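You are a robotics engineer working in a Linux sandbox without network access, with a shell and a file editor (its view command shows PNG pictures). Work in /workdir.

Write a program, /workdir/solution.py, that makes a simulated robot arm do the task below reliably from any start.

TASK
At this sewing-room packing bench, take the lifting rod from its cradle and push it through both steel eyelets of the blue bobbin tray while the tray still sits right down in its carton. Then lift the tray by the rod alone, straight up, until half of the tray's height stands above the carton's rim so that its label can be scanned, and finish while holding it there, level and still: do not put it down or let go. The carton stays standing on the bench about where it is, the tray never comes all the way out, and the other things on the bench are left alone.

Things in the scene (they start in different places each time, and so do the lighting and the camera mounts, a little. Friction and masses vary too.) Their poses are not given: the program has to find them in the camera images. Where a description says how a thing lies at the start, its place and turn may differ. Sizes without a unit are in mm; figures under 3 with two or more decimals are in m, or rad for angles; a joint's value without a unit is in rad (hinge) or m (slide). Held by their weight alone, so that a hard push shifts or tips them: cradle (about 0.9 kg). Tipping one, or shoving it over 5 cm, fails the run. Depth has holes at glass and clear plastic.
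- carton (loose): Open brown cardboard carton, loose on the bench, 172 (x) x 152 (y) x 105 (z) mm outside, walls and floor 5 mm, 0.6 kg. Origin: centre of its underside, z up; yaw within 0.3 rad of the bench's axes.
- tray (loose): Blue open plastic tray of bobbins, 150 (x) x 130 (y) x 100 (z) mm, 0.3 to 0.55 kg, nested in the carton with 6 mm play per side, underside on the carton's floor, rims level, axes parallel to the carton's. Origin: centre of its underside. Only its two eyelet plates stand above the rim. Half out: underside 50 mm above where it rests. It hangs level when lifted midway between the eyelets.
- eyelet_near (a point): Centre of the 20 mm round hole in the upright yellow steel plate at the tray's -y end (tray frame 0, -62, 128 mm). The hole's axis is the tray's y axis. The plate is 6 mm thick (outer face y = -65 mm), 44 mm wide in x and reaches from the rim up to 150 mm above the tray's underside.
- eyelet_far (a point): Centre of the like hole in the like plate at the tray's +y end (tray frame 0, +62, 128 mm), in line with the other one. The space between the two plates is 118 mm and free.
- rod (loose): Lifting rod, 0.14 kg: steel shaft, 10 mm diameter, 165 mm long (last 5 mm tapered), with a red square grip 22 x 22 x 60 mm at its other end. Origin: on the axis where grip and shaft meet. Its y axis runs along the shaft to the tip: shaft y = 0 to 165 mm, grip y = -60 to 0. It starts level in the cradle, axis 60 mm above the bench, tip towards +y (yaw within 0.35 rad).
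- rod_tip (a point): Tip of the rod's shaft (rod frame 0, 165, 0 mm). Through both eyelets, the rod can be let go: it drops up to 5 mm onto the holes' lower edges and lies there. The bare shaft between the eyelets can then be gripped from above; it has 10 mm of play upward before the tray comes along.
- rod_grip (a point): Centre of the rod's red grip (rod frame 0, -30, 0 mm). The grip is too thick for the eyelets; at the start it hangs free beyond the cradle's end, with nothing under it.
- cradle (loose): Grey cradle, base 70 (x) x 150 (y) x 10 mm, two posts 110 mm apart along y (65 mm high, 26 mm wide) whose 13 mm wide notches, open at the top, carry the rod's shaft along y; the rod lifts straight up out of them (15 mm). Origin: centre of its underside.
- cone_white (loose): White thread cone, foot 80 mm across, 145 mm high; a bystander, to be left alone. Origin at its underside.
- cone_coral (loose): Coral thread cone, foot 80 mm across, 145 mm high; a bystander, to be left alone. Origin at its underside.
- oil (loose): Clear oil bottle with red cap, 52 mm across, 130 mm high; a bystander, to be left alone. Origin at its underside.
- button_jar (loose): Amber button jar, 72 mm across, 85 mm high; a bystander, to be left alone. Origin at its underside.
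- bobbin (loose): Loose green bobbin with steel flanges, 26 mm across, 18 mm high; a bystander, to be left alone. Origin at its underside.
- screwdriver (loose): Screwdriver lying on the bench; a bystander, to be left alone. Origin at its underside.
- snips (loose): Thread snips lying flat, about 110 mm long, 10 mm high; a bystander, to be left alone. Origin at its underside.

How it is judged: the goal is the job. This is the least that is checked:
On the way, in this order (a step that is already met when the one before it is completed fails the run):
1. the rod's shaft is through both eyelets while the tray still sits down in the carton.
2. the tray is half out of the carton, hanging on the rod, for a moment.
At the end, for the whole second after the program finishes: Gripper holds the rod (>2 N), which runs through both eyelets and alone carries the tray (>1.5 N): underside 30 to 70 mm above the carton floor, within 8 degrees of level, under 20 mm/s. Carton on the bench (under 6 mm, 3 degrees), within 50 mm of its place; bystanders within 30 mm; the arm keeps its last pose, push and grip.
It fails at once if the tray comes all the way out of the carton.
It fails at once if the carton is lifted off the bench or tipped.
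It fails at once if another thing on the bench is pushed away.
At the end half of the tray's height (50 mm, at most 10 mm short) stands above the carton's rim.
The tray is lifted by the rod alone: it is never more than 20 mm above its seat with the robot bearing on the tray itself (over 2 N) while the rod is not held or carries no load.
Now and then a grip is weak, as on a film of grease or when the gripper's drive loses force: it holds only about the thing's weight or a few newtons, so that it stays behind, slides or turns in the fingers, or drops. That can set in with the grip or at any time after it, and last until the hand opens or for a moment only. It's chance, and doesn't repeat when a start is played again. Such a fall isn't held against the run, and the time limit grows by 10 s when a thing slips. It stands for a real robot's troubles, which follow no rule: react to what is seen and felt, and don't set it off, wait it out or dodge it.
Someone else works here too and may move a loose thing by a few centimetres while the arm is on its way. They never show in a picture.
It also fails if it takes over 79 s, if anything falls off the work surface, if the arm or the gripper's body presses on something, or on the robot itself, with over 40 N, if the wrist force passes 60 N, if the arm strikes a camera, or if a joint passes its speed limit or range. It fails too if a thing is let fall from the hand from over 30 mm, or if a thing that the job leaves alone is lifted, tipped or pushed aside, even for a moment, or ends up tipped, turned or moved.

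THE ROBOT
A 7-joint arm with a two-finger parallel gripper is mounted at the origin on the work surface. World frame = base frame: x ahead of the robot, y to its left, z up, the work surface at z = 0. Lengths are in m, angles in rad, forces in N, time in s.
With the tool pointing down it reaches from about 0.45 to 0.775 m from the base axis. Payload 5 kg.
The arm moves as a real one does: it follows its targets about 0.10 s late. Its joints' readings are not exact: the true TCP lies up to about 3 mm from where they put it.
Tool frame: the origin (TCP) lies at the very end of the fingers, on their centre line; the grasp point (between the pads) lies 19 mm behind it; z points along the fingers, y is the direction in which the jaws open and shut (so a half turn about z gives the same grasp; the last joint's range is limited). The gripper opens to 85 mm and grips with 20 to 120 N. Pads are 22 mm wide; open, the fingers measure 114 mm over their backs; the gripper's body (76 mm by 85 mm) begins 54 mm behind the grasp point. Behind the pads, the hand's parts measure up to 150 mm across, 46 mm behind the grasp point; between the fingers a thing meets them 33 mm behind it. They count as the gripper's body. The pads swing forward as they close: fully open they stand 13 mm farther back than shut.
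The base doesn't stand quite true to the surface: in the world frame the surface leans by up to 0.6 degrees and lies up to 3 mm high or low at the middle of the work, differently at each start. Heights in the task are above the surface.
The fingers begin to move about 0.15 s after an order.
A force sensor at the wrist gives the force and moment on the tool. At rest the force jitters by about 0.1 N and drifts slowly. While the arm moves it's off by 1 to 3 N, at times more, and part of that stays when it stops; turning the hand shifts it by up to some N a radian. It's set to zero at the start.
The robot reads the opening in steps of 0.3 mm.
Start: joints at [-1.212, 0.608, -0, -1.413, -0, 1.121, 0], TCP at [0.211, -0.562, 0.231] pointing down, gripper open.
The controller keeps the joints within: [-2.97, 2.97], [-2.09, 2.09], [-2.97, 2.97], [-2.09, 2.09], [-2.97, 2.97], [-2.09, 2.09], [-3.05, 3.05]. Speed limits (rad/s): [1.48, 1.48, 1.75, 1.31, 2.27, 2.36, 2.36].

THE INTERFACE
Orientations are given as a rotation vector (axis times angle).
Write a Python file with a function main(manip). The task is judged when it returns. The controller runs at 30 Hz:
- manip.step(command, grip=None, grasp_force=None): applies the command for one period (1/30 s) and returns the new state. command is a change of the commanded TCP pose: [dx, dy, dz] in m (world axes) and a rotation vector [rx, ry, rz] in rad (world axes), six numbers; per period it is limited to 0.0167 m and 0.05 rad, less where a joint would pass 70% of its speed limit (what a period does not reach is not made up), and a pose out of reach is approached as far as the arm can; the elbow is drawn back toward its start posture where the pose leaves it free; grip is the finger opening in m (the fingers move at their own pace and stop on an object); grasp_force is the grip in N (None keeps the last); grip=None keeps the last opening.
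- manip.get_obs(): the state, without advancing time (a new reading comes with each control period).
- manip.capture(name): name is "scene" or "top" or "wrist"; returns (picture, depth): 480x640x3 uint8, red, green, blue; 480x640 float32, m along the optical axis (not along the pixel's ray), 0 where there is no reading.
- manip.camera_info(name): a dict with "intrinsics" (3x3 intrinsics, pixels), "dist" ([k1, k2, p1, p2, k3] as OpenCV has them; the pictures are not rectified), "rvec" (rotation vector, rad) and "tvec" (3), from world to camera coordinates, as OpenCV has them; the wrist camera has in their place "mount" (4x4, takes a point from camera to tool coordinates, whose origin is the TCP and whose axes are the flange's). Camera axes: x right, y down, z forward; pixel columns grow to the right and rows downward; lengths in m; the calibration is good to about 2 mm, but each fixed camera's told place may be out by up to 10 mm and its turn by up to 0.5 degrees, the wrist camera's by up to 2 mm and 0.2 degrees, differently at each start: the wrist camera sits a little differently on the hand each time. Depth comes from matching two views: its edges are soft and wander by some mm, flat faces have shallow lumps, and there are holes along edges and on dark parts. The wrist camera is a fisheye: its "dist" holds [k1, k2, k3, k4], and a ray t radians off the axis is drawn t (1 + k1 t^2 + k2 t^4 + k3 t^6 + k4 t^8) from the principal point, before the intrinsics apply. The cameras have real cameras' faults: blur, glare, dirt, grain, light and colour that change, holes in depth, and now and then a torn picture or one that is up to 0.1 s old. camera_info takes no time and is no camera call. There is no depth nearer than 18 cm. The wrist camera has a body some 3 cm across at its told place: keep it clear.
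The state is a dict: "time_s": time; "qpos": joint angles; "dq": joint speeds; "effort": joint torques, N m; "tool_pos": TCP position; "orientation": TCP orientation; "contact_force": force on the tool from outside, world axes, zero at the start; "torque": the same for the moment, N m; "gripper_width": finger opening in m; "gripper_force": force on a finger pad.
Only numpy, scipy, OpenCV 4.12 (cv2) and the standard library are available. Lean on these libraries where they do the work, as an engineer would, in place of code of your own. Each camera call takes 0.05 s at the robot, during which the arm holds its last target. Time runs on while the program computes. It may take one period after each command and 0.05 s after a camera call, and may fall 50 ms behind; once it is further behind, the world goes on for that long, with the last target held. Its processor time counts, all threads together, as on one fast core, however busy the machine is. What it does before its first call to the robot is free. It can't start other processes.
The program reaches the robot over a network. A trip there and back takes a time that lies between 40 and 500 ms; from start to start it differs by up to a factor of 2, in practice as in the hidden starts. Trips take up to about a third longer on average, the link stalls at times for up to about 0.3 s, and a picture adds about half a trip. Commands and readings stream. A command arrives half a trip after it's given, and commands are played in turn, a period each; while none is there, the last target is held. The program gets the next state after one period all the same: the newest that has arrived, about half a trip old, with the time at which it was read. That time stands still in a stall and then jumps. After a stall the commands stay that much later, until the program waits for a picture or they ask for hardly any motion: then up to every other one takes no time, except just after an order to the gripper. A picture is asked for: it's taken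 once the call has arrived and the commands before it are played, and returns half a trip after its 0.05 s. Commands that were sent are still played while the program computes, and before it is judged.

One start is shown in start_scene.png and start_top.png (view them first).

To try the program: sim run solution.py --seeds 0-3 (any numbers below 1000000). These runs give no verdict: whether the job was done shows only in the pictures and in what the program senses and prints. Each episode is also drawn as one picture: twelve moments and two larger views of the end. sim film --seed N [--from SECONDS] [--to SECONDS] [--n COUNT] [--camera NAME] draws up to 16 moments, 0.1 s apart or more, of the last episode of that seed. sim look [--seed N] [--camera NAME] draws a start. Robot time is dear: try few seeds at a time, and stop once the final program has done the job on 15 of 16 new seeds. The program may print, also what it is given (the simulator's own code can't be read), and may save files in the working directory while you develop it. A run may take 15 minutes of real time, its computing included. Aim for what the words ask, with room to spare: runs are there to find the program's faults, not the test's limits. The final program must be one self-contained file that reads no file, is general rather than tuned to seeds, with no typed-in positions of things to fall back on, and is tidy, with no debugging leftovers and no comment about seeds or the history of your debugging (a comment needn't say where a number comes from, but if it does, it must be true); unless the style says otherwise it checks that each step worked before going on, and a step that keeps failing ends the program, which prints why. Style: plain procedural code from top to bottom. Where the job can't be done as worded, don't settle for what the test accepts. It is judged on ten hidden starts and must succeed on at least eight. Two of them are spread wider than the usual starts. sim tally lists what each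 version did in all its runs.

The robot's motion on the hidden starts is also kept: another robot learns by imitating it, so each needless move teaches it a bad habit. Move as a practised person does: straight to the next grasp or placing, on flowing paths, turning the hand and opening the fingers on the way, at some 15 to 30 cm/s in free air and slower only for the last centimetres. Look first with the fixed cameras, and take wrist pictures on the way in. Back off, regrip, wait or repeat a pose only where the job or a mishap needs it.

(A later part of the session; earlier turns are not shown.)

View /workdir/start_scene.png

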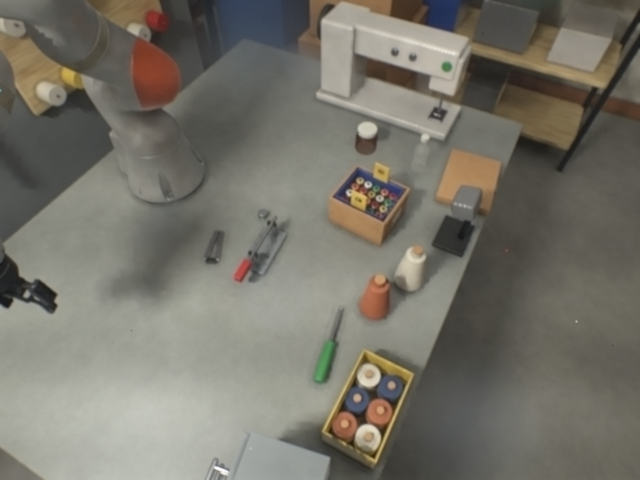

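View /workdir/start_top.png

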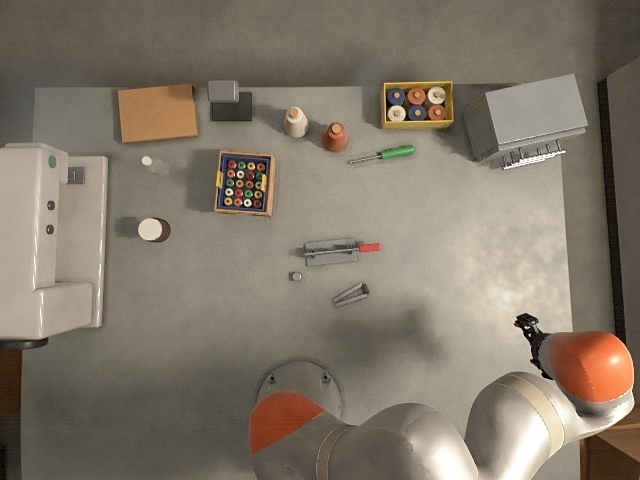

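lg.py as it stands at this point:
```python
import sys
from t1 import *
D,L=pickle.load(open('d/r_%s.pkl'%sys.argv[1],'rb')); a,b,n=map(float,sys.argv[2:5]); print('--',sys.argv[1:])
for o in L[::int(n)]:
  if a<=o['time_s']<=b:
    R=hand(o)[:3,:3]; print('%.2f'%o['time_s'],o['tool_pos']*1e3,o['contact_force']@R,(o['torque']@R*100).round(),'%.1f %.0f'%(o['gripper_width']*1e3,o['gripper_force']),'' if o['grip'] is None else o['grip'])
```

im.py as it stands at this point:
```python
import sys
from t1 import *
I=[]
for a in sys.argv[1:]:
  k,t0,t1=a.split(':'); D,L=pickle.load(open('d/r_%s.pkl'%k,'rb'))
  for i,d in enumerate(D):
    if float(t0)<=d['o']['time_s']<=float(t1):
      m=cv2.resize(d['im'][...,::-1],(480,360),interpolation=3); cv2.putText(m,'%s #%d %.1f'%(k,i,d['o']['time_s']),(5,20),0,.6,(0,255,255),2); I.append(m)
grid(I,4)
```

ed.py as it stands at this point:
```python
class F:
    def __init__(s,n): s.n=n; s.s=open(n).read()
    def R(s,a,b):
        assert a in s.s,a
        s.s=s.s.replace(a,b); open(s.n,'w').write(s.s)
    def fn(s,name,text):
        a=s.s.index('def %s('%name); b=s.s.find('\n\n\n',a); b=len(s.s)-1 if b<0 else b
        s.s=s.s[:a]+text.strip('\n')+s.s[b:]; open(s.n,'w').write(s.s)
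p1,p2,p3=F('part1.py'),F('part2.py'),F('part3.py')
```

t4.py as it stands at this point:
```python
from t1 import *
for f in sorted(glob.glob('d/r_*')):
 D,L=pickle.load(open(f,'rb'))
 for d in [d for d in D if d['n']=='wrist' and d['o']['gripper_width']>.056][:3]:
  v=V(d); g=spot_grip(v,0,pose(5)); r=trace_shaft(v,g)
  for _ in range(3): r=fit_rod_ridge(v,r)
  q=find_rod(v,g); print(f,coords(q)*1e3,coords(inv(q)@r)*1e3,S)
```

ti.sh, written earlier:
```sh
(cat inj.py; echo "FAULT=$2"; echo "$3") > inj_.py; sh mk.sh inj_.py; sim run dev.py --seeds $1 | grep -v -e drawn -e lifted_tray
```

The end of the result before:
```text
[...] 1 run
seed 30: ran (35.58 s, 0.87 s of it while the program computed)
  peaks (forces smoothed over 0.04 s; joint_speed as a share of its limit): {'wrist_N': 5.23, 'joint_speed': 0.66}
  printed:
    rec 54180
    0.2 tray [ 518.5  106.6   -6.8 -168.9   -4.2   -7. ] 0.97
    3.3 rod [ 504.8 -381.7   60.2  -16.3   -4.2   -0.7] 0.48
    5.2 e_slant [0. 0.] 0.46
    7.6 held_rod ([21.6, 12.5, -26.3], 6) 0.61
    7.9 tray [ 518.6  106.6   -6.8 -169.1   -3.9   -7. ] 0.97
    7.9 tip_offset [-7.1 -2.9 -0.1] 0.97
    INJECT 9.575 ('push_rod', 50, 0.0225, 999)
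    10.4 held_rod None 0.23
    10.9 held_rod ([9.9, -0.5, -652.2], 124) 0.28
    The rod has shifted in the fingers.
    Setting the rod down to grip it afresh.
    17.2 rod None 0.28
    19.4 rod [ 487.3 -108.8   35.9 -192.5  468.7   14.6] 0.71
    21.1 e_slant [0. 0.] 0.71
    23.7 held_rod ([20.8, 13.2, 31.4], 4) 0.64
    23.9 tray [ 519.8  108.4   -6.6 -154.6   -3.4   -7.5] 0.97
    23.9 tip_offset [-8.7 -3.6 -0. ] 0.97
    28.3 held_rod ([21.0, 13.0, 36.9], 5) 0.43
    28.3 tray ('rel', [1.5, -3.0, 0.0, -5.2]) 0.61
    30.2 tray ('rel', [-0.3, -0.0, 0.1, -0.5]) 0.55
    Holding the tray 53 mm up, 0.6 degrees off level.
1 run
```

```bash
cd /workdir; python3 lg.py 33976 6.4 7.4 2;python3 lg.py 33976 18.2 21.5 4; python3 lg.py 54180 9.4 15.6 6; sim film --seed 30 --from 9.5 --to 22 --n 12; sim film --seed 29 --from 6.5 --to 12 --n 8; python3 im.py 33976:7:13 54180:10:24; sim tally | tail -8; python3 -c "
import cv2,glob,os,numpy as np
f=sorted(glob.glob('pics/part_*'),key=os.path.getmtime)[-2:]; I=[cv2.imread(x) for x in f]; w=I[0].shape[1]
cv2.imwrite('b.png',np.vstack([cv2.resize(i,(w,i.shape[0]*w//i.shape[1])) for i in I]))"
```

View /workdir/a.png

View /workdir/b.png

```text
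-- ['33976', '6.4', '7.4', '2']
6.48 [ 631.  -224.2  125.3] [-7.2 -3.8 -1.4] [-7. -8. 13.] 20.4 80 
6.54 [ 637.  -210.2  125.3] [-6.1 -3.2 -1.7] [-7. -9. 13.] 20.4 80 0.0225
6.61 [ 643.8 -194.3  125.3] [-7.1 -2.5 -2.2] [-7. -8. 14.] 20.4 80 
6.67 [ 650.7 -178.5  125.3] [-7.  -2.3 -1.7] [-8. -6. 15.] 20.4 80 
6.74 [ 657.5 -162.5  125.3] [-6.9 -2.4 -1.8] [-9. -7. 12.] 20.4 80 
6.81 [ 664.4 -146.6  125.3] [-6.9 -2.3 -0.6] [ 3. -6. 14.] 22.2 0 
6.88 [ 671.3 -130.7  125.4] [-6.9 -2.4 -0.3] [ 3. -7. 14.] 22.6 0 
6.94 [ 678.1 -114.7  125.3] [-6.4 -2.2  0.3] [ 4. -7. 12.] 22.6 0 
7.28 [685.6 -97.1 125.4] [-7.1 -3.  -0. ] [ 5. -7. 13.] 22.6 0 
7.34 [685.5 -97.2 125.3] [-7.1 -3.  -0.1] [ 4. -7. 14.] 22.6 0 
7.40 [685.5 -97.2 125.3] [-7.1 -3.   0.1] [ 3. -7. 13.] 22.6 0 
-- ['33976', '18.2', '21.5', '4']
18.25 [689.4  29.8 129. ] [-7.5 -3.8 -1.7] [-13.  -9.  14.] 20.1 79 
18.38 [685.9  41.8 128.8] [-7.1 -2.7 -1.3] [-6. -8. 13.] 20.1 79 
18.51 [682.5  53.8 128.7] [-7.1 -2.9 -1.5] [-7. -9. 15.] 20.1 79 
18.65 [678.5  67.4 128.5] [-7.  -2.9 -0.9] [-7. -7. 13.] 20.1 79 
18.78 [674.8  80.1 128.3] [-7.1 -2.9 -1.6] [-7. -7. 12.] 20.1 79 
18.92 [671.4  91.8 128.2] [-7.7 -2.8 -0.7] [ 2. -2. 16.] 20.1 79 
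19.05 [668.8 100.9 128.1] [-6.6 -2.1 -0.4] [ -0. -23.   8.] 21.6 13 
19.47 [666.7 108.4 128.1] [-6.4 -3.1 -0. ] [ -2. -24.   8.] 21.6 11 
19.61 [666.7 108.4 128.1] [-6.3 -2.9  0.9] [ 11. -28.   8.] 19.8 83 
19.73 [666.7 108.4 128.1] [-6.3 -2.9  0.9] [  9. -27.   7.] 19.8 83 
19.88 [666.7 108.3 128.1] [-6.2 -2.9  1. ] [  9. -27.   6.] 19.8 83 
20.00 [666.8 108.6 127.8] [-6.5 -2.4  0.4] [  2. -20.  10.] 19.8 83 
20.13 [667.1 109.5 125.2] [-7.4 -3.9 -2. ] [-17.  -7.  14.] 19.8 83 
20.27 [667.1 111.3 122.7] [-7.2 -4.  -1.2] [-23.  -9.  12.] 19.8 83 
20.39 [666.2 114.9 121.8] [-6.7 -2.9 -1.4] [-22.  -7.  14.] 19.8 83 
20.53 [664.9 119.8 121.9] [-7.  -2.7 -1.1] [-21.  -7.  15.] 19.8 83 
20.68 [663.5 124.6 122. ] [-7.  -2.9 -1.5] [-21.  -7.  13.] 19.8 83 
20.80 [662.3 128.9 122.1] [-7.  -2.7 -1.5] [-21.  -7.  14.] 19.8 83 
20.94 [661.  133.6 122.3] [-7.  -2.7 -1.2] [-21.  -7.  14.] 19.8 83 
21.07 [659.6 138.1 122.4] [-6.9 -2.6 -1.1] [-21.  -7.  13.] 19.8 83 
21.21 [658.5 142.1 122.5] [-7.1 -2.2 -1.2] [-19.  -9.  13.] 19.8 83 
21.34 [658.  144.  122.6] [-7.3 -2.4 -1.4] [-19.  -8.  13.] 19.8 83 
-- ['54180', '9.4', '15.6', '6']
9.54 [ 484.5 -129.2  117.8] [ 1.1 -2.6 -1.6] [-7.  2.  9.] 20.7 79 
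9.74 [ 485.6 -123.1  117.8] [ 1.1 -2.4 -1.6] [-10.   0.   8.] 20.7 79 
9.94 [ 487.6 -111.1  117.7] [ 0.9 -2.4  0.2] [ 1. -1.  7.] 22.2 0 
10.62 [492.2 -84.7 117.7] [ 1.2 -2.2 -0.1] [3. 2. 8.] 22.6 0 
11.30 [492.2 -84.7 117.7] [ 1.2 -2.2 -0. ] [3. 2. 8.] 22.6 0 
11.50 [493.  -85.3 117.7] [ 0.5 -1.6  0.1] [6. 5. 8.] 22.6 0 
11.69 [502.8 -92.1 117.7] [ 0.7 -1.8 -0.1] [4. 3. 8.] 22.6 0 
11.90 [ 519.7 -103.8  117.8] [ 0.2 -1.6 -0.4] [ 1. -0.  7.] 22.6 0 
12.10 [ 536.1 -115.3  117.9] [ 1.3 -1.9  0.8] [2. 1. 8.] 22.6 0 
12.29 [ 551.8 -126.2  118. ] [ 0.5 -1.9  0.1] [2. 1. 8.] 22.6 0 
12.50 [ 569.  -138.1  118.2] [ 0.2 -2.  -0.2] [3. 2. 9.] 22.6 0 
12.70 [ 585.3 -149.5  118.3] [ 0.8 -2.   0.6] [5. 0. 8.] 22.6 0 
12.90 [ 601.7 -160.9  118.3] [ 0.7 -1.9  0.2] [ 3.  1. 10.] 22.6 0 
13.10 [ 618.2 -172.3  118.5] [ 1.1 -1.5  0.2] [ 3.  2. 10.] 22.6 0 
13.30 [ 634.6 -183.8  118.5] [ 0.3 -2.1 -0.3] [2. 0. 9.] 22.6 0 
13.51 [ 648.6 -195.5  114.7] [ 1.  -2.7  0.4] [ 2. -2. 10.] 22.6 0 
13.68 [ 653.3 -205.3  102.3] [ 1.2 -2.4 -0.2] [1. 1. 8.] 22.6 0 
13.90 [ 656.8 -215.8   83.9] [ 0.7 -2.6 -0.3] [3. 1. 9.] 22.6 0 
14.09 [ 659.2 -223.1   67.1] [ 0.6 -2.5 -0.4] [2. 1. 8.] 22.6 0 
14.29 [ 661.  -228.2   51.5] [ 0.6 -2.4 -0.2] [ 1.  1. 10.] 22.6 0 
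14.51 [ 662.1 -231.6   37.5] [ 0.8 -2.4  0. ] [2. 2. 8.] 22.6 0 
14.70 [ 662.7 -233.2   28. ] [ 0.8 -2.5  0.1] [4. 0. 9.] 22.6 0 
14.89 [ 663.  -234.5   19.1] [ 0.8 -2.4 -0.1] [2. 2. 9.] 22.6 0 0.046
15.10 [ 663.2 -235.    15.3] [ 0.7 -2.4 -0. ] [3. 0. 9.] 22.6 0 
15.30 [ 663.3 -235.    15.3] [ 0.8 -2.4 -0. ] [4. 1. 9.] 35.8 0 
15.50 [ 663.2 -235.1   15.4] [ 0.6 -2.3 -0.6] [3. 0. 8.] 46.0 0 
picture: /workdir/pics/part_1_30.png
picture: /workdir/pics/part_2_29.png
version 5, dev.py: 6 runs, on seeds 1,4,9,20-22; peak wrist force 62 N, highest fall 3 mm, largest shift of a thing to be left alone 0 mm
version 6, dev.py: 5 runs, on seeds 4,9,20,23-24; peak wrist force 7 N, highest fall 2 mm, largest shift of a thing to be left alone 0 mm
version 7, dev.py: 4 runs, on seeds 24-27; peak wrist force 9 N, highest fall 0 mm, largest shift of a thing to be left alone 136 mm
version 8, dev.py: 1 runs, on seeds 26; peak wrist force 6 N, highest fall 100 mm, largest shift of a thing to be left alone 0 mm
version 9, dev.py: 1 runs, on seeds 28; peak wrist force 6 N, highest fall 2 mm, largest shift of a thing to be left alone 0 mm
version 10, dev.py: 1 runs, on seeds 29; peak wrist force 6 N, highest fall 94 mm, largest shift of a thing to be left alone 0 mm
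version 11, dev.py: 1 runs, on seeds 30; peak wrist force 5 N, highest fall 54 mm, largest shift of a thing to be left alone 2 mm
The program as it stands hasn't run.
```

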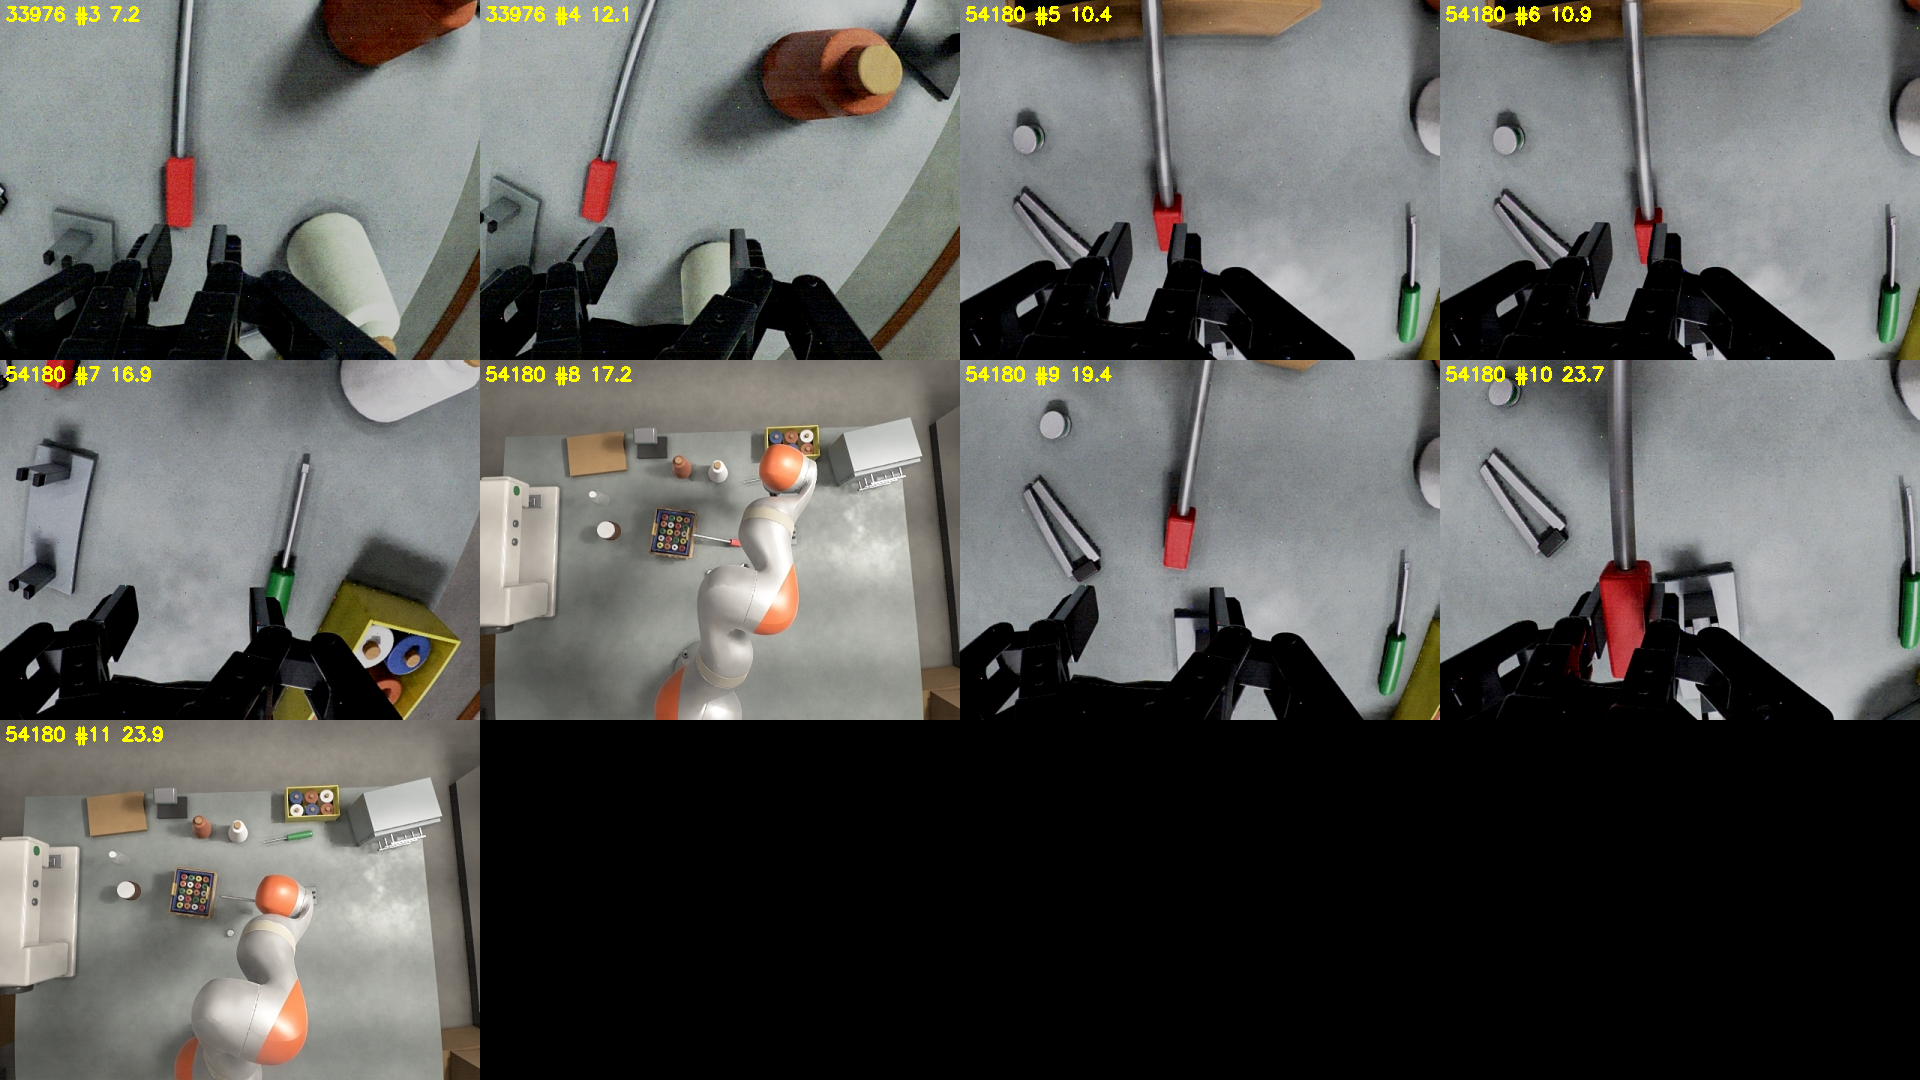

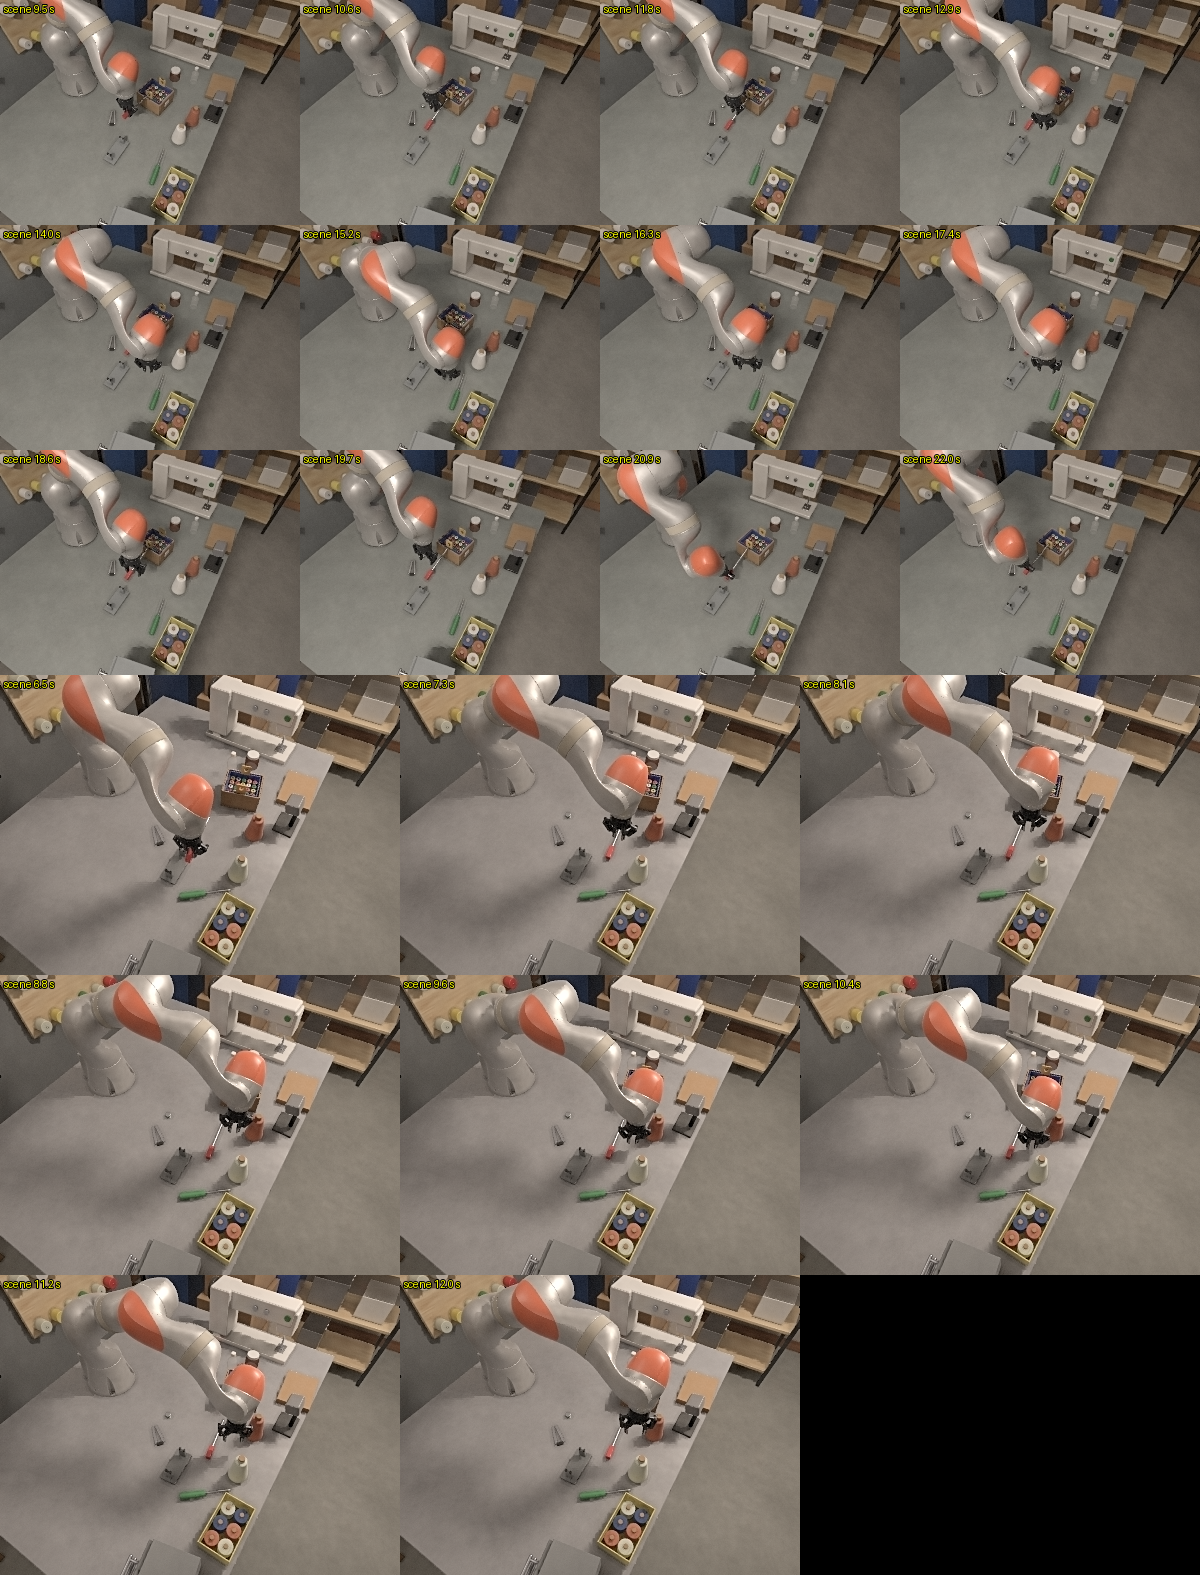

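```bash
cd /workdir; python3 - <<'E'
from ed import *
p2.R('''    return job.states[-1]["gripper_width"] < 0.004
''','''    return job.states[-1]["gripper_width"] < 0.004 or job.states[-1]["gripper_force"] < 0.5
''')
p1.R('(0.3 if "mount"','(0.35 if "mount"');p1.R("tray) if share > 0.28","tray) if share > 0.32")
p3.R('''        out_of_reach = not 0.4 < norm(apply(place, (0, GRASP_Y, 0))) < 0.76
        options.append((crowding + 10 * out_of_reach + 6''','''        palm = apply(place, (0, GRASP_Y, 0.1))
        awkward = not 0.4 < norm(palm[:2]) < 0.76 or job.tall.query(palm)[0] < 0.09
        options.append((crowding + 10 * awkward + 6''')
p3.R('''        clear = pose(z=max''','''        if job.tall.query(np.linspace(job.hand[:3, 3], above[:3, 3], 12))[0].min() < 0.06:
            above[Z, 3] += 0.03
        clear = pose(z=max''')
E
sh ti.sh 31 "('carry_rod',40,.0216,999)"; sh ti.sh 32 "('push_rod',55,.0216,999)"; sh ti.sh 33 "('lift_tray',32,.014,9)" "
_f=find_tip_offset;_c=[0]
def find_tip_offset(v,r):
    _c[0]+=1; o=_f(v,r); return o+(.013,0,0) if _c[0]==1 else None if _c[0]==2 else o
"; sim tally | tail -4
```

```text
seed 31: ran (27.97 s, 0.65 s of it while the program computed)
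  peaks (forces smoothed over 0.04 s; joint_speed as a share of its limit): {'wrist_N': 6.04, 'joint_speed': 0.55}
  printed:
    rec 86778
    0.1 tray [494.2  69.7   5.5 118.    4.8 -15.7] 0.99
    3.5 rod [ 596.2 -276.2   61.8  354.2   -2.1   -8.8] 0.68
    5.2 e_slant [0. 0.] 0.54
    INJECT 6.4667 ('carry_rod', 40, 0.0216, 999)
    7.0 held_rod ([22.1, 14.3, -4.4], 1) 0.69
    Setting the rod down to grip it afresh.
    12.3 rod [ 654.9 -174.    14.4  607.1  -41.2   -8.5] 0.51
    14.2 e_slant [0. 0.] 0.51
    16.6 held_rod ([22.2, 6.4, -13.1], 3) 0.68
    16.8 tray [494.3  69.7   5.2 118.1   4.5 -15.6] 0.98
    16.8 tip_offset [12.   0.4  0.2] 0.98
    21.1 held_rod ([31.7, 5.5, 1.4], 10) 0.25
    21.1 tray ('rel', [0.0, -3.8, 0.5, -3.2]) 0.61
    22.9 tray ('rel', [-0.0, 0.1, 0.4, -2.9]) 0.58
    Holding the tray 52 mm up, 0.5 degrees off level.
1 run
seed 32: ran (44.54 s, 2.18 s of it while the program computed)
  peaks (forces smoothed over 0.04 s; joint_speed as a share of its limit): {'wrist_N': 7.48, 'joint_speed': 0.51}
  printed:
    rec 36748
    0.2 tray [538.9 260.3   9.5  67.1   5.4  -2.4] 0.98
    3.3 rod [ 538.8 -220.    62.8   66.6   -2.7    0.8] 0.5
    5.2 e_slant [0. 0.] 0.5
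    7.5 held_rod ([22.3, 14.1, -7.9], 1) 0.71
    7.8 tray [538.9 260.3   9.2  67.6   5.4  -2.1] 0.97
    7.8 tip_offset [-2.4 20.9  0.3] 0.97
    INJECT 9.6333 ('push_rod', 55, 0.0216, 999)
    10.4 held_rod ([22.5, 14.6, -13.0], 2) 0.48
    10.4 tray ('rel', [1.7, 3.8, 0.5, -6.9]) 0.53
    The rod is not through yet; aiming again.
    12.6 held_rod ([22.5, 14.6, -14.4], 6) 0.37
    12.6 tray ('rel', [-0.8, 4.7, 0.0, -6.1]) 0.57
    The rod is not through yet; aiming again.
    14.8 held_rod ([22.5, 14.5, -13.6], 9) 0.37
    14.8 tray ('rel', [-0.2, 10.4, -0.0, -2.3]) 0.54
    The rod is not through yet; aiming again.
    17.1 held_rod ([22.3, 14.3, -18.9], 11) 0.42
    17.6 held_rod ([22.4, 14.4, -16.0], 11) 0.4
    The rod has shifted in the fingers.
    17.6 tray ('rel', [-0.0, 9.0, -0.0, -0.0]) 0.56
    The rod is not through yet; aiming again.
    19.9 held_rod ([22.5, 14.6, -13.3], 16) 0.42
    20.4 held_rod ([22.5, 14.6, -14.3], 16) 0.4
    The rod has shifted in the fingers.
    20.4 tray ('rel', [0.2, 8.7, 0.1, 0.1]) 0.56
    The rod is not through yet; aiming again.
    23.1 held_rod ([32.1, 14.8, -7.5], 22) 0.4
    23.7 held_rod ([32.0, 14.7, -5.5], 22) 0.43
    The rod has shifted in the fingers.
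    23.7 tray ('rel', [-0.3, 0.0, 0.0, 2.4]) 0.57
    25.7 tray ('rel', [0.1, -0.2, 0.6, -1.8]) 0.65
    26.1 tray ('rel', [0.0, -0.1, 0.5, -1.5]) 0.63
    26.4 tray ('rel', [-0.0, -0.1, 0.5, -1.4]) 0.63
    The rod is not seen lying through both eyelets; taking it again.
    28.1 rod [553.3   8.9  15.   45.1 -40.2  -1.8] 0.73
    30.9 e_slant [0. 0.] 0.73
    32.6 held_rod ([20.8, 3.8, -25.0], 6) 0.73
    32.9 tray [536.1 296.3   9.5  59.6   5.5  -2.4] 0.99
    32.9 tip_offset [-2.3 23.9  0.1] 0.99
    37.2 held_rod ([20.8, 3.6, -14.8], 4) 0.35
    37.2 tray ('rel', [2.1, 3.7, 0.5, -7.1]) 0.62
    39.0 tray ('rel', [-0.4, 0.1, 0.2, 0.5]) 0.64
    Holding the tray 53 mm up, 0.6 degrees off level.
1 run
seed 33: ran (31.45 s, 0.84 s of it while the program computed)
  peaks (forces smoothed over 0.04 s; joint_speed as a share of its limit): {'wrist_N': 6.2, 'joint_speed': 0.41}
  printed:
    rec 61637
    0.1 tray [ 619.7  130.8    0.1 -372.7   -6.3    6.5] 0.97
    3.0 rod [ 447.3 -360.4   62.2 -382.    -7.2   10.6] 0.83
    4.8 e_slant [0. 0.] 0.67
    7.2 held_rod ([22.6, 14.2, -5.8], 1) 0.71
    7.3 tray [ 619.7  130.8   -0.  -372.1   -6.5    6.5] 0.97
    7.3 tip_offset [-3.2  0.2  0. ] 0.97
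    9.6 held_rod ([22.6, 14.2, -5.2], 1) 0.7
    The rod is not through yet; aiming again.
    10.2 tray [ 622.3  136.4    0.1 -382.3   -6.6    6.7] 0.98
    10.2 tip_offset [-4.  -0.6  0. ] 0.98
    10.6 tray [ 622.2  136.4    0.2 -381.7   -6.5    6.9] 0.98
    10.6 tip_offset [-4.  -0.6  0. ] 0.98
    16.1 tray [ 622.2  136.4    0.2 -381.3   -6.2    6.7] 0.98
    16.1 tip_offset [-2.8  1.1  0. ] 0.98
    20.4 held_rod ([22.1, 14.6, 9.1], 2) 0.46
    20.4 tray ('rel', [-0.2, -0.8, 0.5, 0.8]) 0.6
    22.2 tray ('rel', [-0.3, 0.1, 0.5, -1.2]) 0.54
    INJECT 24.725 ('lift_tray', 32, 0.014, 9)
    The tray does not hang as it should; gripping the shaft afresh.
    26.2 tray ('rel', [2.9, 0.0, 0.0, -1.2]) 0.55
    Holding the tray 52 mm up, 0.8 degrees off level.
1 run
version 12, dev.py: 1 runs, on seeds 31; peak wrist force 6 N, highest fall 10 mm, largest shift of a thing to be left alone 0 mm
version 13, dev.py: 1 runs, on seeds 32; peak wrist force 8 N, highest fall 18 mm, largest shift of a thing to be left alone 32 mm
version 14, dev.py: 1 runs, on seeds 33; peak wrist force 6 N, highest fall 39 mm, largest shift of a thing to be left alone 1 mm
The program as it stands hasn't run.
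```

```bash
cd /workdir; python3 lg.py 36748 9.6 12.6 5; python3 lg.py 36748 20.5 25.7 6; python3 im.py 36748:10:29
```

View /workdir/a.png

```text
-- ['36748', '9.6', '12.6', '5']
9.60 [556.2  18.3 121.7] [ 1.1  1.7 -1.6] [-14.  -0.   1.] 20.4 80 
9.78 [555.   36.3 121.6] [ 1.1  2.3 -1.5] [-12.  -0.   1.] 20.4 80 
9.95 [553.8  52.9 121.6] [ 0.8  2.6 -1.4] [-11.  -1.   0.] 20.4 80 
10.10 [552.8  67.9 121.5] [ 1.1  2.6 -1.1] [-11.  -1.   1.] 21.6 18 
10.66 [551.9  81.8 121.5] [ 1.1  2.4 -1.2] [-11.   0.   1.] 21.6 18 
10.82 [551.9  81.7 121.5] [ 1.2  2.3 -1.3] [-13.   0.   0.] 21.6 18 
10.98 [551.9  81.8 121.5] [ 1.1  2.4 -1.3] [-11.   0.   0.] 21.6 18 
11.16 [552.   82.1 120.9] [ 1.2  2.6 -0.8] [-11.   0.   1.] 21.6 18 
11.32 [552.1  85.2 116.8] [ 1.6  0.8 -1.4] [-24.  -0.  -0.] 21.6 18 
11.49 [551.4  97.  114.6] [ 1.4  1.9 -1.4] [-24.  -1.  -0.] 21.6 18 
11.65 [550.8 107.6 114.9] [ 1.1  2.6 -1.6] [-20.  -0.   0.] 21.6 18 
11.82 [550.4 115.  115.1] [ 0.9  0.2 -1.3] [-57.   2.   2.] 21.6 18 
11.99 [550.  120.7 115.3] [ 0.7 -1.3 -1.9] [-91.   2.   2.] 21.6 18 
12.16 [549.9 122.9 115.4] [ 1.3  3.  -1.7] [-44.  -1.  -2.] 21.6 18 
12.32 [550.8 108.2 114.9] [ 1.1  0.4 -1.1] [-30.  -0.  -1.] 21.6 18 
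-- ['36748', '20.5', '25.7', '6']
20.79 [547.7 125.2 116.6] [ 1.   2.  -1.4] [-25.  -0.  -0.] 21.6 18 
20.98 [547.7 125.2 116.6] [ 0.9  2.  -1.5] [-26.  -1.   0.] 21.6 18 
21.19 [547.7 125.2 116.6] [ 1.1  2.1 -1.3] [-27.   0.   0.] 21.6 18 
21.39 [547.7 126.9 113.4] [ 0.7  1.3 -2.5] [-48.   0.  -0.] 21.6 18 
21.57 [547.3 134.8 109.6] [ 1.5  1.2 -2.1] [-49.  -0.  -1.] 21.6 18 
21.78 [546.8 146.4 110.4] [ 1.1  1.9 -1.6] [-37.   1.  -0.] 21.6 18 
21.98 [546.4 153.3 111.1] [ 0.7  1.6 -1.5] [-40.   0.   1.] 21.6 18 
22.19 [546.1 160.6 111.8] [ 1.2  2.1 -1.3] [-37.  -1.  -0.] 21.6 18 
22.37 [545.8 166.7 112.3] [ 1.2  1.6 -0.9] [-28.  -0.  -2.] 21.6 18 
22.59 [545.5 174.5 113.2] [0.8 1.4 0.8] [-11.  -1.  -0.] 21.6 18 
22.79 [545.1 179.7 113.6] [1.1 1.6 1.1] [-7.  1. -1.] 21.6 18 
23.94 [545.1 180.5 113.7] [1.1 1.1 1. ] [-11.   3.  -0.] 21.6 18 
24.11 [545.1 180.5 113.7] [1.1 1.3 0.9] [-10.   1.  -0.] 21.6 18 
24.35 [545.1 180.5 113.7] [ 1.2  2.1 -0.1] [-24.  -0.  -1.] 45.4 0 
24.54 [545.  180.5 114.9] [ 1.2  1.4 -1.5] [-26.   1.  -1.] 46.0 0 
24.75 [544.9 180.5 136.9] [ 1.2  2.4 -0.7] [-24.   0.  -1.] 46.0 0 
24.94 [545.1 184.1 167.5] [ 1.8 -0.5  1.8] [-33.   1.  -0.] 46.0 0 
25.15 [543.3 214.8 177.4] [0.9 2.2 0.2] [-16.  -1.   0.] 46.0 0 
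25.34 [541.2 250.  177.6] [2.2 5.  1. ] [ 9. -1. -0.] 46.0 0
```

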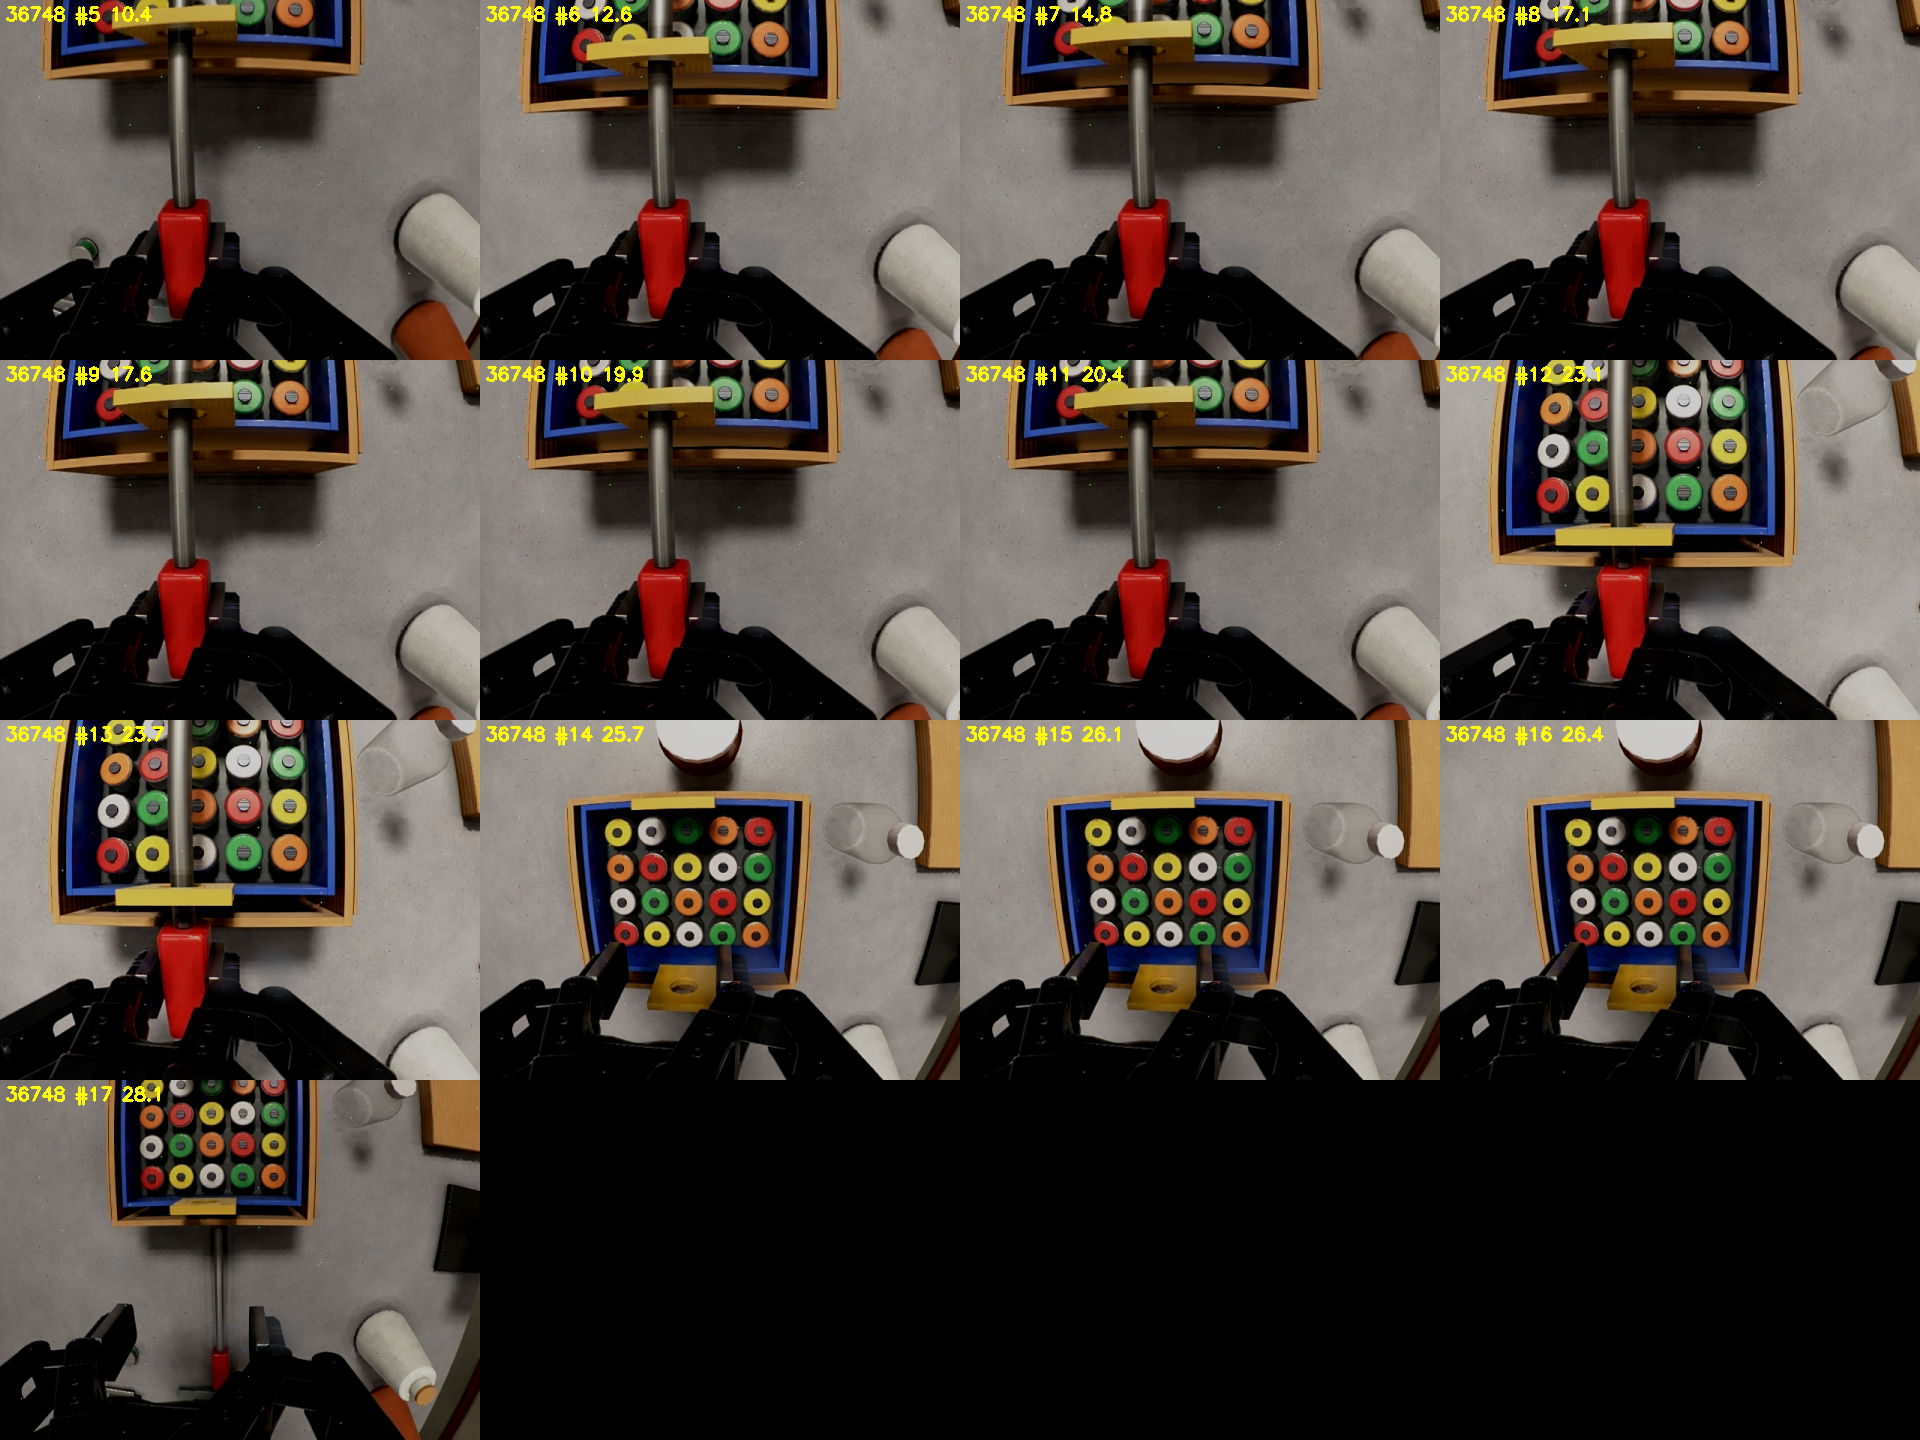

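```bash
cd /workdir; python3 - <<'E'
from ed import *
p1.R('''"red": (r - g) / (r + g + 40), "yellow"''','''"red": np.maximum(r - g - abs(g - b), 0) / (r + g + 40), "yellow"''')
p3.R('''        elif attempt:
            resting = rod_sags(job) or not gripping(job, 2 * GRIP_R)
            feel_pitch(job, -HOLE_PLAY, 0 if resting else 2 * HOLE_PLAY)
        push_rod(job, resting, rise)
''','''        elif attempt:
            hold(job, 4)
            resting = rod_sags(job)
            if resting or misses or job.slipped:
                feel_pitch(job, -HOLE_PLAY, 0 if resting else 2 * HOLE_PLAY)
        misses += not push_rod(job, resting, rise=(0, 0, 0.003, -0.003, 0.006)[misses])
''')
p3.R('''    for attempt, rise in enumerate((0, 0, 0, 0.004, -0.004, 0.007)):
''','''    misses = 0
    for attempt in range(TRIES + 1):
''')
p3.R("            aim(job, attempt)\n","            aim(job, attempt, misses)\n")
p3.R("def aim(job, attempt)","def aim(job, attempt, misses)")
p3.R("if attempt > 1 or not","if misses > 1 or not");p3.R("if attempt or job.slipped","if misses or job.slipped");p3.R("if attempt <= 1","if misses <= 1")
p3.R("slowly at each plate; stop on a slip, back off if blocked.","slowly at each plate, until done or it slips.")
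p3.R('''    Rise aims the tip that much higher.
''','''    Rise aims the tip that much higher. If the tip meets a plate, back off and return false.
''')
p3.R('''STAND_OFF), 0.12)], blend=5)
''','''STAND_OFF), 0.12)], blend=5)
        return False
    return True
''')
p3.R("(sagged or not gripping(job, 2 * GRIP_R))","(sagged or firm and not gripping(job, 2 * GRIP_R))")
p3.R("    hold(job, 2)\n    zero = felt(job)\n","    hold(job, 2)\n    zero, firm = felt(job), gripping(job, 2 * GRIP_R)\n")
E
python3 t4.py | tail -12; sh ti.sh 32 "('push_rod',52,.02195,999)"; sh ti.sh 34 "('carry_rod',42,.02195,999)"; sim tally | tail -3
```

```text
d/r_36748.pkl [553.2   9.   15.   45.8 -40.2  -1.8] [ 0.2  6.3 -0.4 -0.8 -2.   1.6] [np.float64(0.73)]
d/r_37330.pkl [ 417.9 -297.4   62.3   42.    -2.2   13. ] [  0.5   4.5  -0.   -0.1  -1.1 -13. ] [np.float64(0.69)]
d/r_43888.pkl [ 441.4 -264.3   61.7 -265.8   -4.8    6.1] [ 0.5  3.  -0.5  6.1  0.4 -5.7] [np.float64(0.74)]
d/r_44924.pkl [ 388.2 -237.9   64.2 -392.    -6.1    7. ] [ 0.3  3.5 -0.5 -5.9 -1.3 -6.2] [np.float64(0.69)]
d/r_46844.pkl [ 592.7 -332.9   59.1  -25.4    6.1   -0.7] [ 0.4  4.6 -0.2  2.3 -1.3  0.8] [np.float64(0.56)]
d/r_46844.pkl [ 592.7 -332.7   59.1  -25.1    6.3   -0.9] [ 0.4  4.5 -0.2  0.3  4.   0.9] [np.float64(0.55)]
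d/r_46844.pkl [ 592.7 -332.7   59.1  -25.     6.1   -0.9] [ 0.6  4.6 -0.1  3.8  1.9  0.9] [np.float64(0.56)]
d/r_47879.pkl [ 569.6 -155.8   62.5  466.4   -0.3   -2. ] [ 0.5  2.   0.1  1.  -2.8  2. ] [np.float64(0.46)]
d/r_53422.pkl [ 450.2 -416.7   62.3  124.1   -1.1   14.2] [  0.7   2.8   0.2  -1.4   0.3 -13.5] [np.float64(0.67)]
d/r_53422.pkl [ 450.2 -416.6   62.4  122.8   -1.    14.1] [  0.7   2.5   0.1   0.4  -0.9 -14.1] [np.float64(0.67)]
d/r_53422.pkl [ 450.2 -416.6   62.4  122.9   -1.2   14.3] [  0.6   2.5   0.3   0.2   0.5 -13.7] [np.float64(0.67)]
d/r_54180.pkl [ 504.7 -381.8   60.2  -17.1   -4.2   -0.7] [ 0.8  2.9 -0.   6.7 -1.2  1.4] [np.float64(0.51)]
seed 32: ran (53.13 s, 1.48 s of it while the program computed)
  peaks (forces smoothed over 0.04 s; joint_speed as a share of its limit): {'wrist_N': 15.02, 'joint_speed': 0.55}
  printed:
    rec 36748
    0.2 tray [538.9 260.3   9.5  67.1   5.4  -2.4] 0.98
    3.3 rod [ 538.8 -219.9   62.8   66.8   -2.7    0.8] 0.51
    5.2 e_slant [0. 0.] 0.49
    7.5 held_rod ([22.1, 14.2, -8.6], 1) 0.71
    7.8 tray [538.9 260.4   9.1  67.9   5.3  -1.7] 0.97
    7.8 tip_offset [-2.4 20.9  0.3] 0.97
    INJECT 9.5583 ('push_rod', 52, 0.02195, 999)
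    10.3 held_rod ([22.5, 13.7, -52.8], 9) 0.48
    The rod is not through yet; aiming again.
    12.4 held_rod ([13.1, 14.0, -53.7], 13) 0.41
    12.9 held_rod ([22.3, 13.6, -50.0], 9) 0.4
    12.9 tray ('rel', [1.7, 10.9, 0.5, -16.9]) 0.65
    The rod is not through yet; aiming again.
    15.6 held_rod ([20.8, -1.0, -373.5], 68) 0.34
    16.2 held_rod ([21.0, -0.9, -370.9], 67) 0.32
    The rod has shifted in the fingers.
    Setting the rod down to grip it afresh.
    20.3 rod None 0.32
    25.7 rod None 0.32
    30.5 rod [626.8 216.3 131.2 286.2  -3.2  -0. ] 0.71
    32.2 e_slant [0. 0.] 0.71
    34.7 held_rod ([21.0, 8.6, -150.1], 30) 0.75
    35.2 held_rod ([21.0, 8.6, -150.0], 30) 0.74
    The rod has shifted in the fingers.
    35.6 tray [574.1 273.4   9.2 -80.4   5.7  -0.9] 0.98
    35.6 tip_offset [-2.1 20.7 -3. ] 0.98
    41.6 tray [574.1 273.2   9.8 -80.    5.9  -1.8] 0.98
    41.6 tip_offset [-2.6 23.3  0.1] 0.98
    45.8 held_rod ([20.8, 8.4, -131.1], 1) 0.41
    45.8 tray ('rel', [0.9, 3.1, 0.6, -5.9]) 0.6
    47.7 tray ('rel', [0.2, 0.7, 0.5, -0.5]) 0.56
    Holding the tray 53 mm up, 0.7 degrees off level.
1 run
seed 34: ran (35.42 s, 1.54 s of it while the program computed)
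  peaks (forces smoothed over 0.04 s; joint_speed as a share of its limit): {'wrist_N': 6.92, 'joint_speed': 0.53}
  printed:
    rec 83167
    0.2 tray [489.6 194.    4.3  -4.   -1.9  -1.8] 0.97
    3.1 rod [ 544.7 -334.1   57.8  -29.8   -0.5    4.4] 0.68
    5.1 e_slant [0. 0.] 0.6
    INJECT 6.4583 ('carry_rod', 42, 0.02195, 999)
    7.2 held_rod ([13.3, -5.2, -761.5], 144) 0.72
    7.7 held_rod ([12.2, -4.5, -757.5], 143) 0.68
    The rod has shifted in the fingers.
    Setting the rod down to grip it afresh.
    12.4 rod [570.1 -97.4   9.7 493.2 -35.1   2.7] 0.92
    14.2 e_slant [0. 0.] 0.92
    14.9 held_rod None 0.23
    15.6 held_rod ([22.0, 5.2, -50.4], 10) 0.21
    17.9 held_rod ([17.4, 4.5, -46.1], 11) 0.75
    18.4 held_rod ([17.4, 4.5, -46.9], 11) 0.74
    The rod has shifted in the fingers.
    18.8 tray [489.6 194.1   4.4  -6.   -1.7  -2.2] 0.97
    18.8 tip_offset [-2.5 -5.   0.2] 0.97
    24.1 tray [489.6 194.1   4.2  -5.8  -1.8  -2.4] 0.97
    24.1 tip_offset [-2. -4.  0.] 0.97
    28.4 held_rod ([17.7, 4.6, -37.2], 3) 0.41
    28.4 tray ('rel', [1.5, 2.4, 0.3, -3.9]) 0.62
    30.1 tray ('rel', [0.3, -0.3, 0.4, -3.0]) 0.62
    Holding the tray 53 mm up, 0.4 degrees off level.
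1 run
version 15, dev.py: 1 runs, on seeds 32; peak wrist force 15 N, highest fall 14 mm, largest shift of a thing to be left alone 42 mm
version 16, dev.py: 1 runs, on seeds 34; peak wrist force 7 N, highest fall 2 mm, largest shift of a thing to be left alone 0 mm
The program as it stands hasn't run.
Traceback (most recent call last):
  File "/workdir/t4.py", line 5, in <module>
    v=V(d); g=spot_grip(v,0,pose(5)); r=trace_shaft(v,g)
                                        ~~~~~~~~~~~^^^^^
  File "/workdir/part1.py", line 299, in trace_shaft
    spots = apply(grip, [axis + side * across[:, None] for side in (0, -0.011, 0.011)])
  File "/workdir/part1.py", line 68, in apply
    return np.asarray(points) @ T[:3, :3].T + T[:3, 3]
                                ~^^^^^^^^
TypeError: 'NoneType' object is not subscriptable
```

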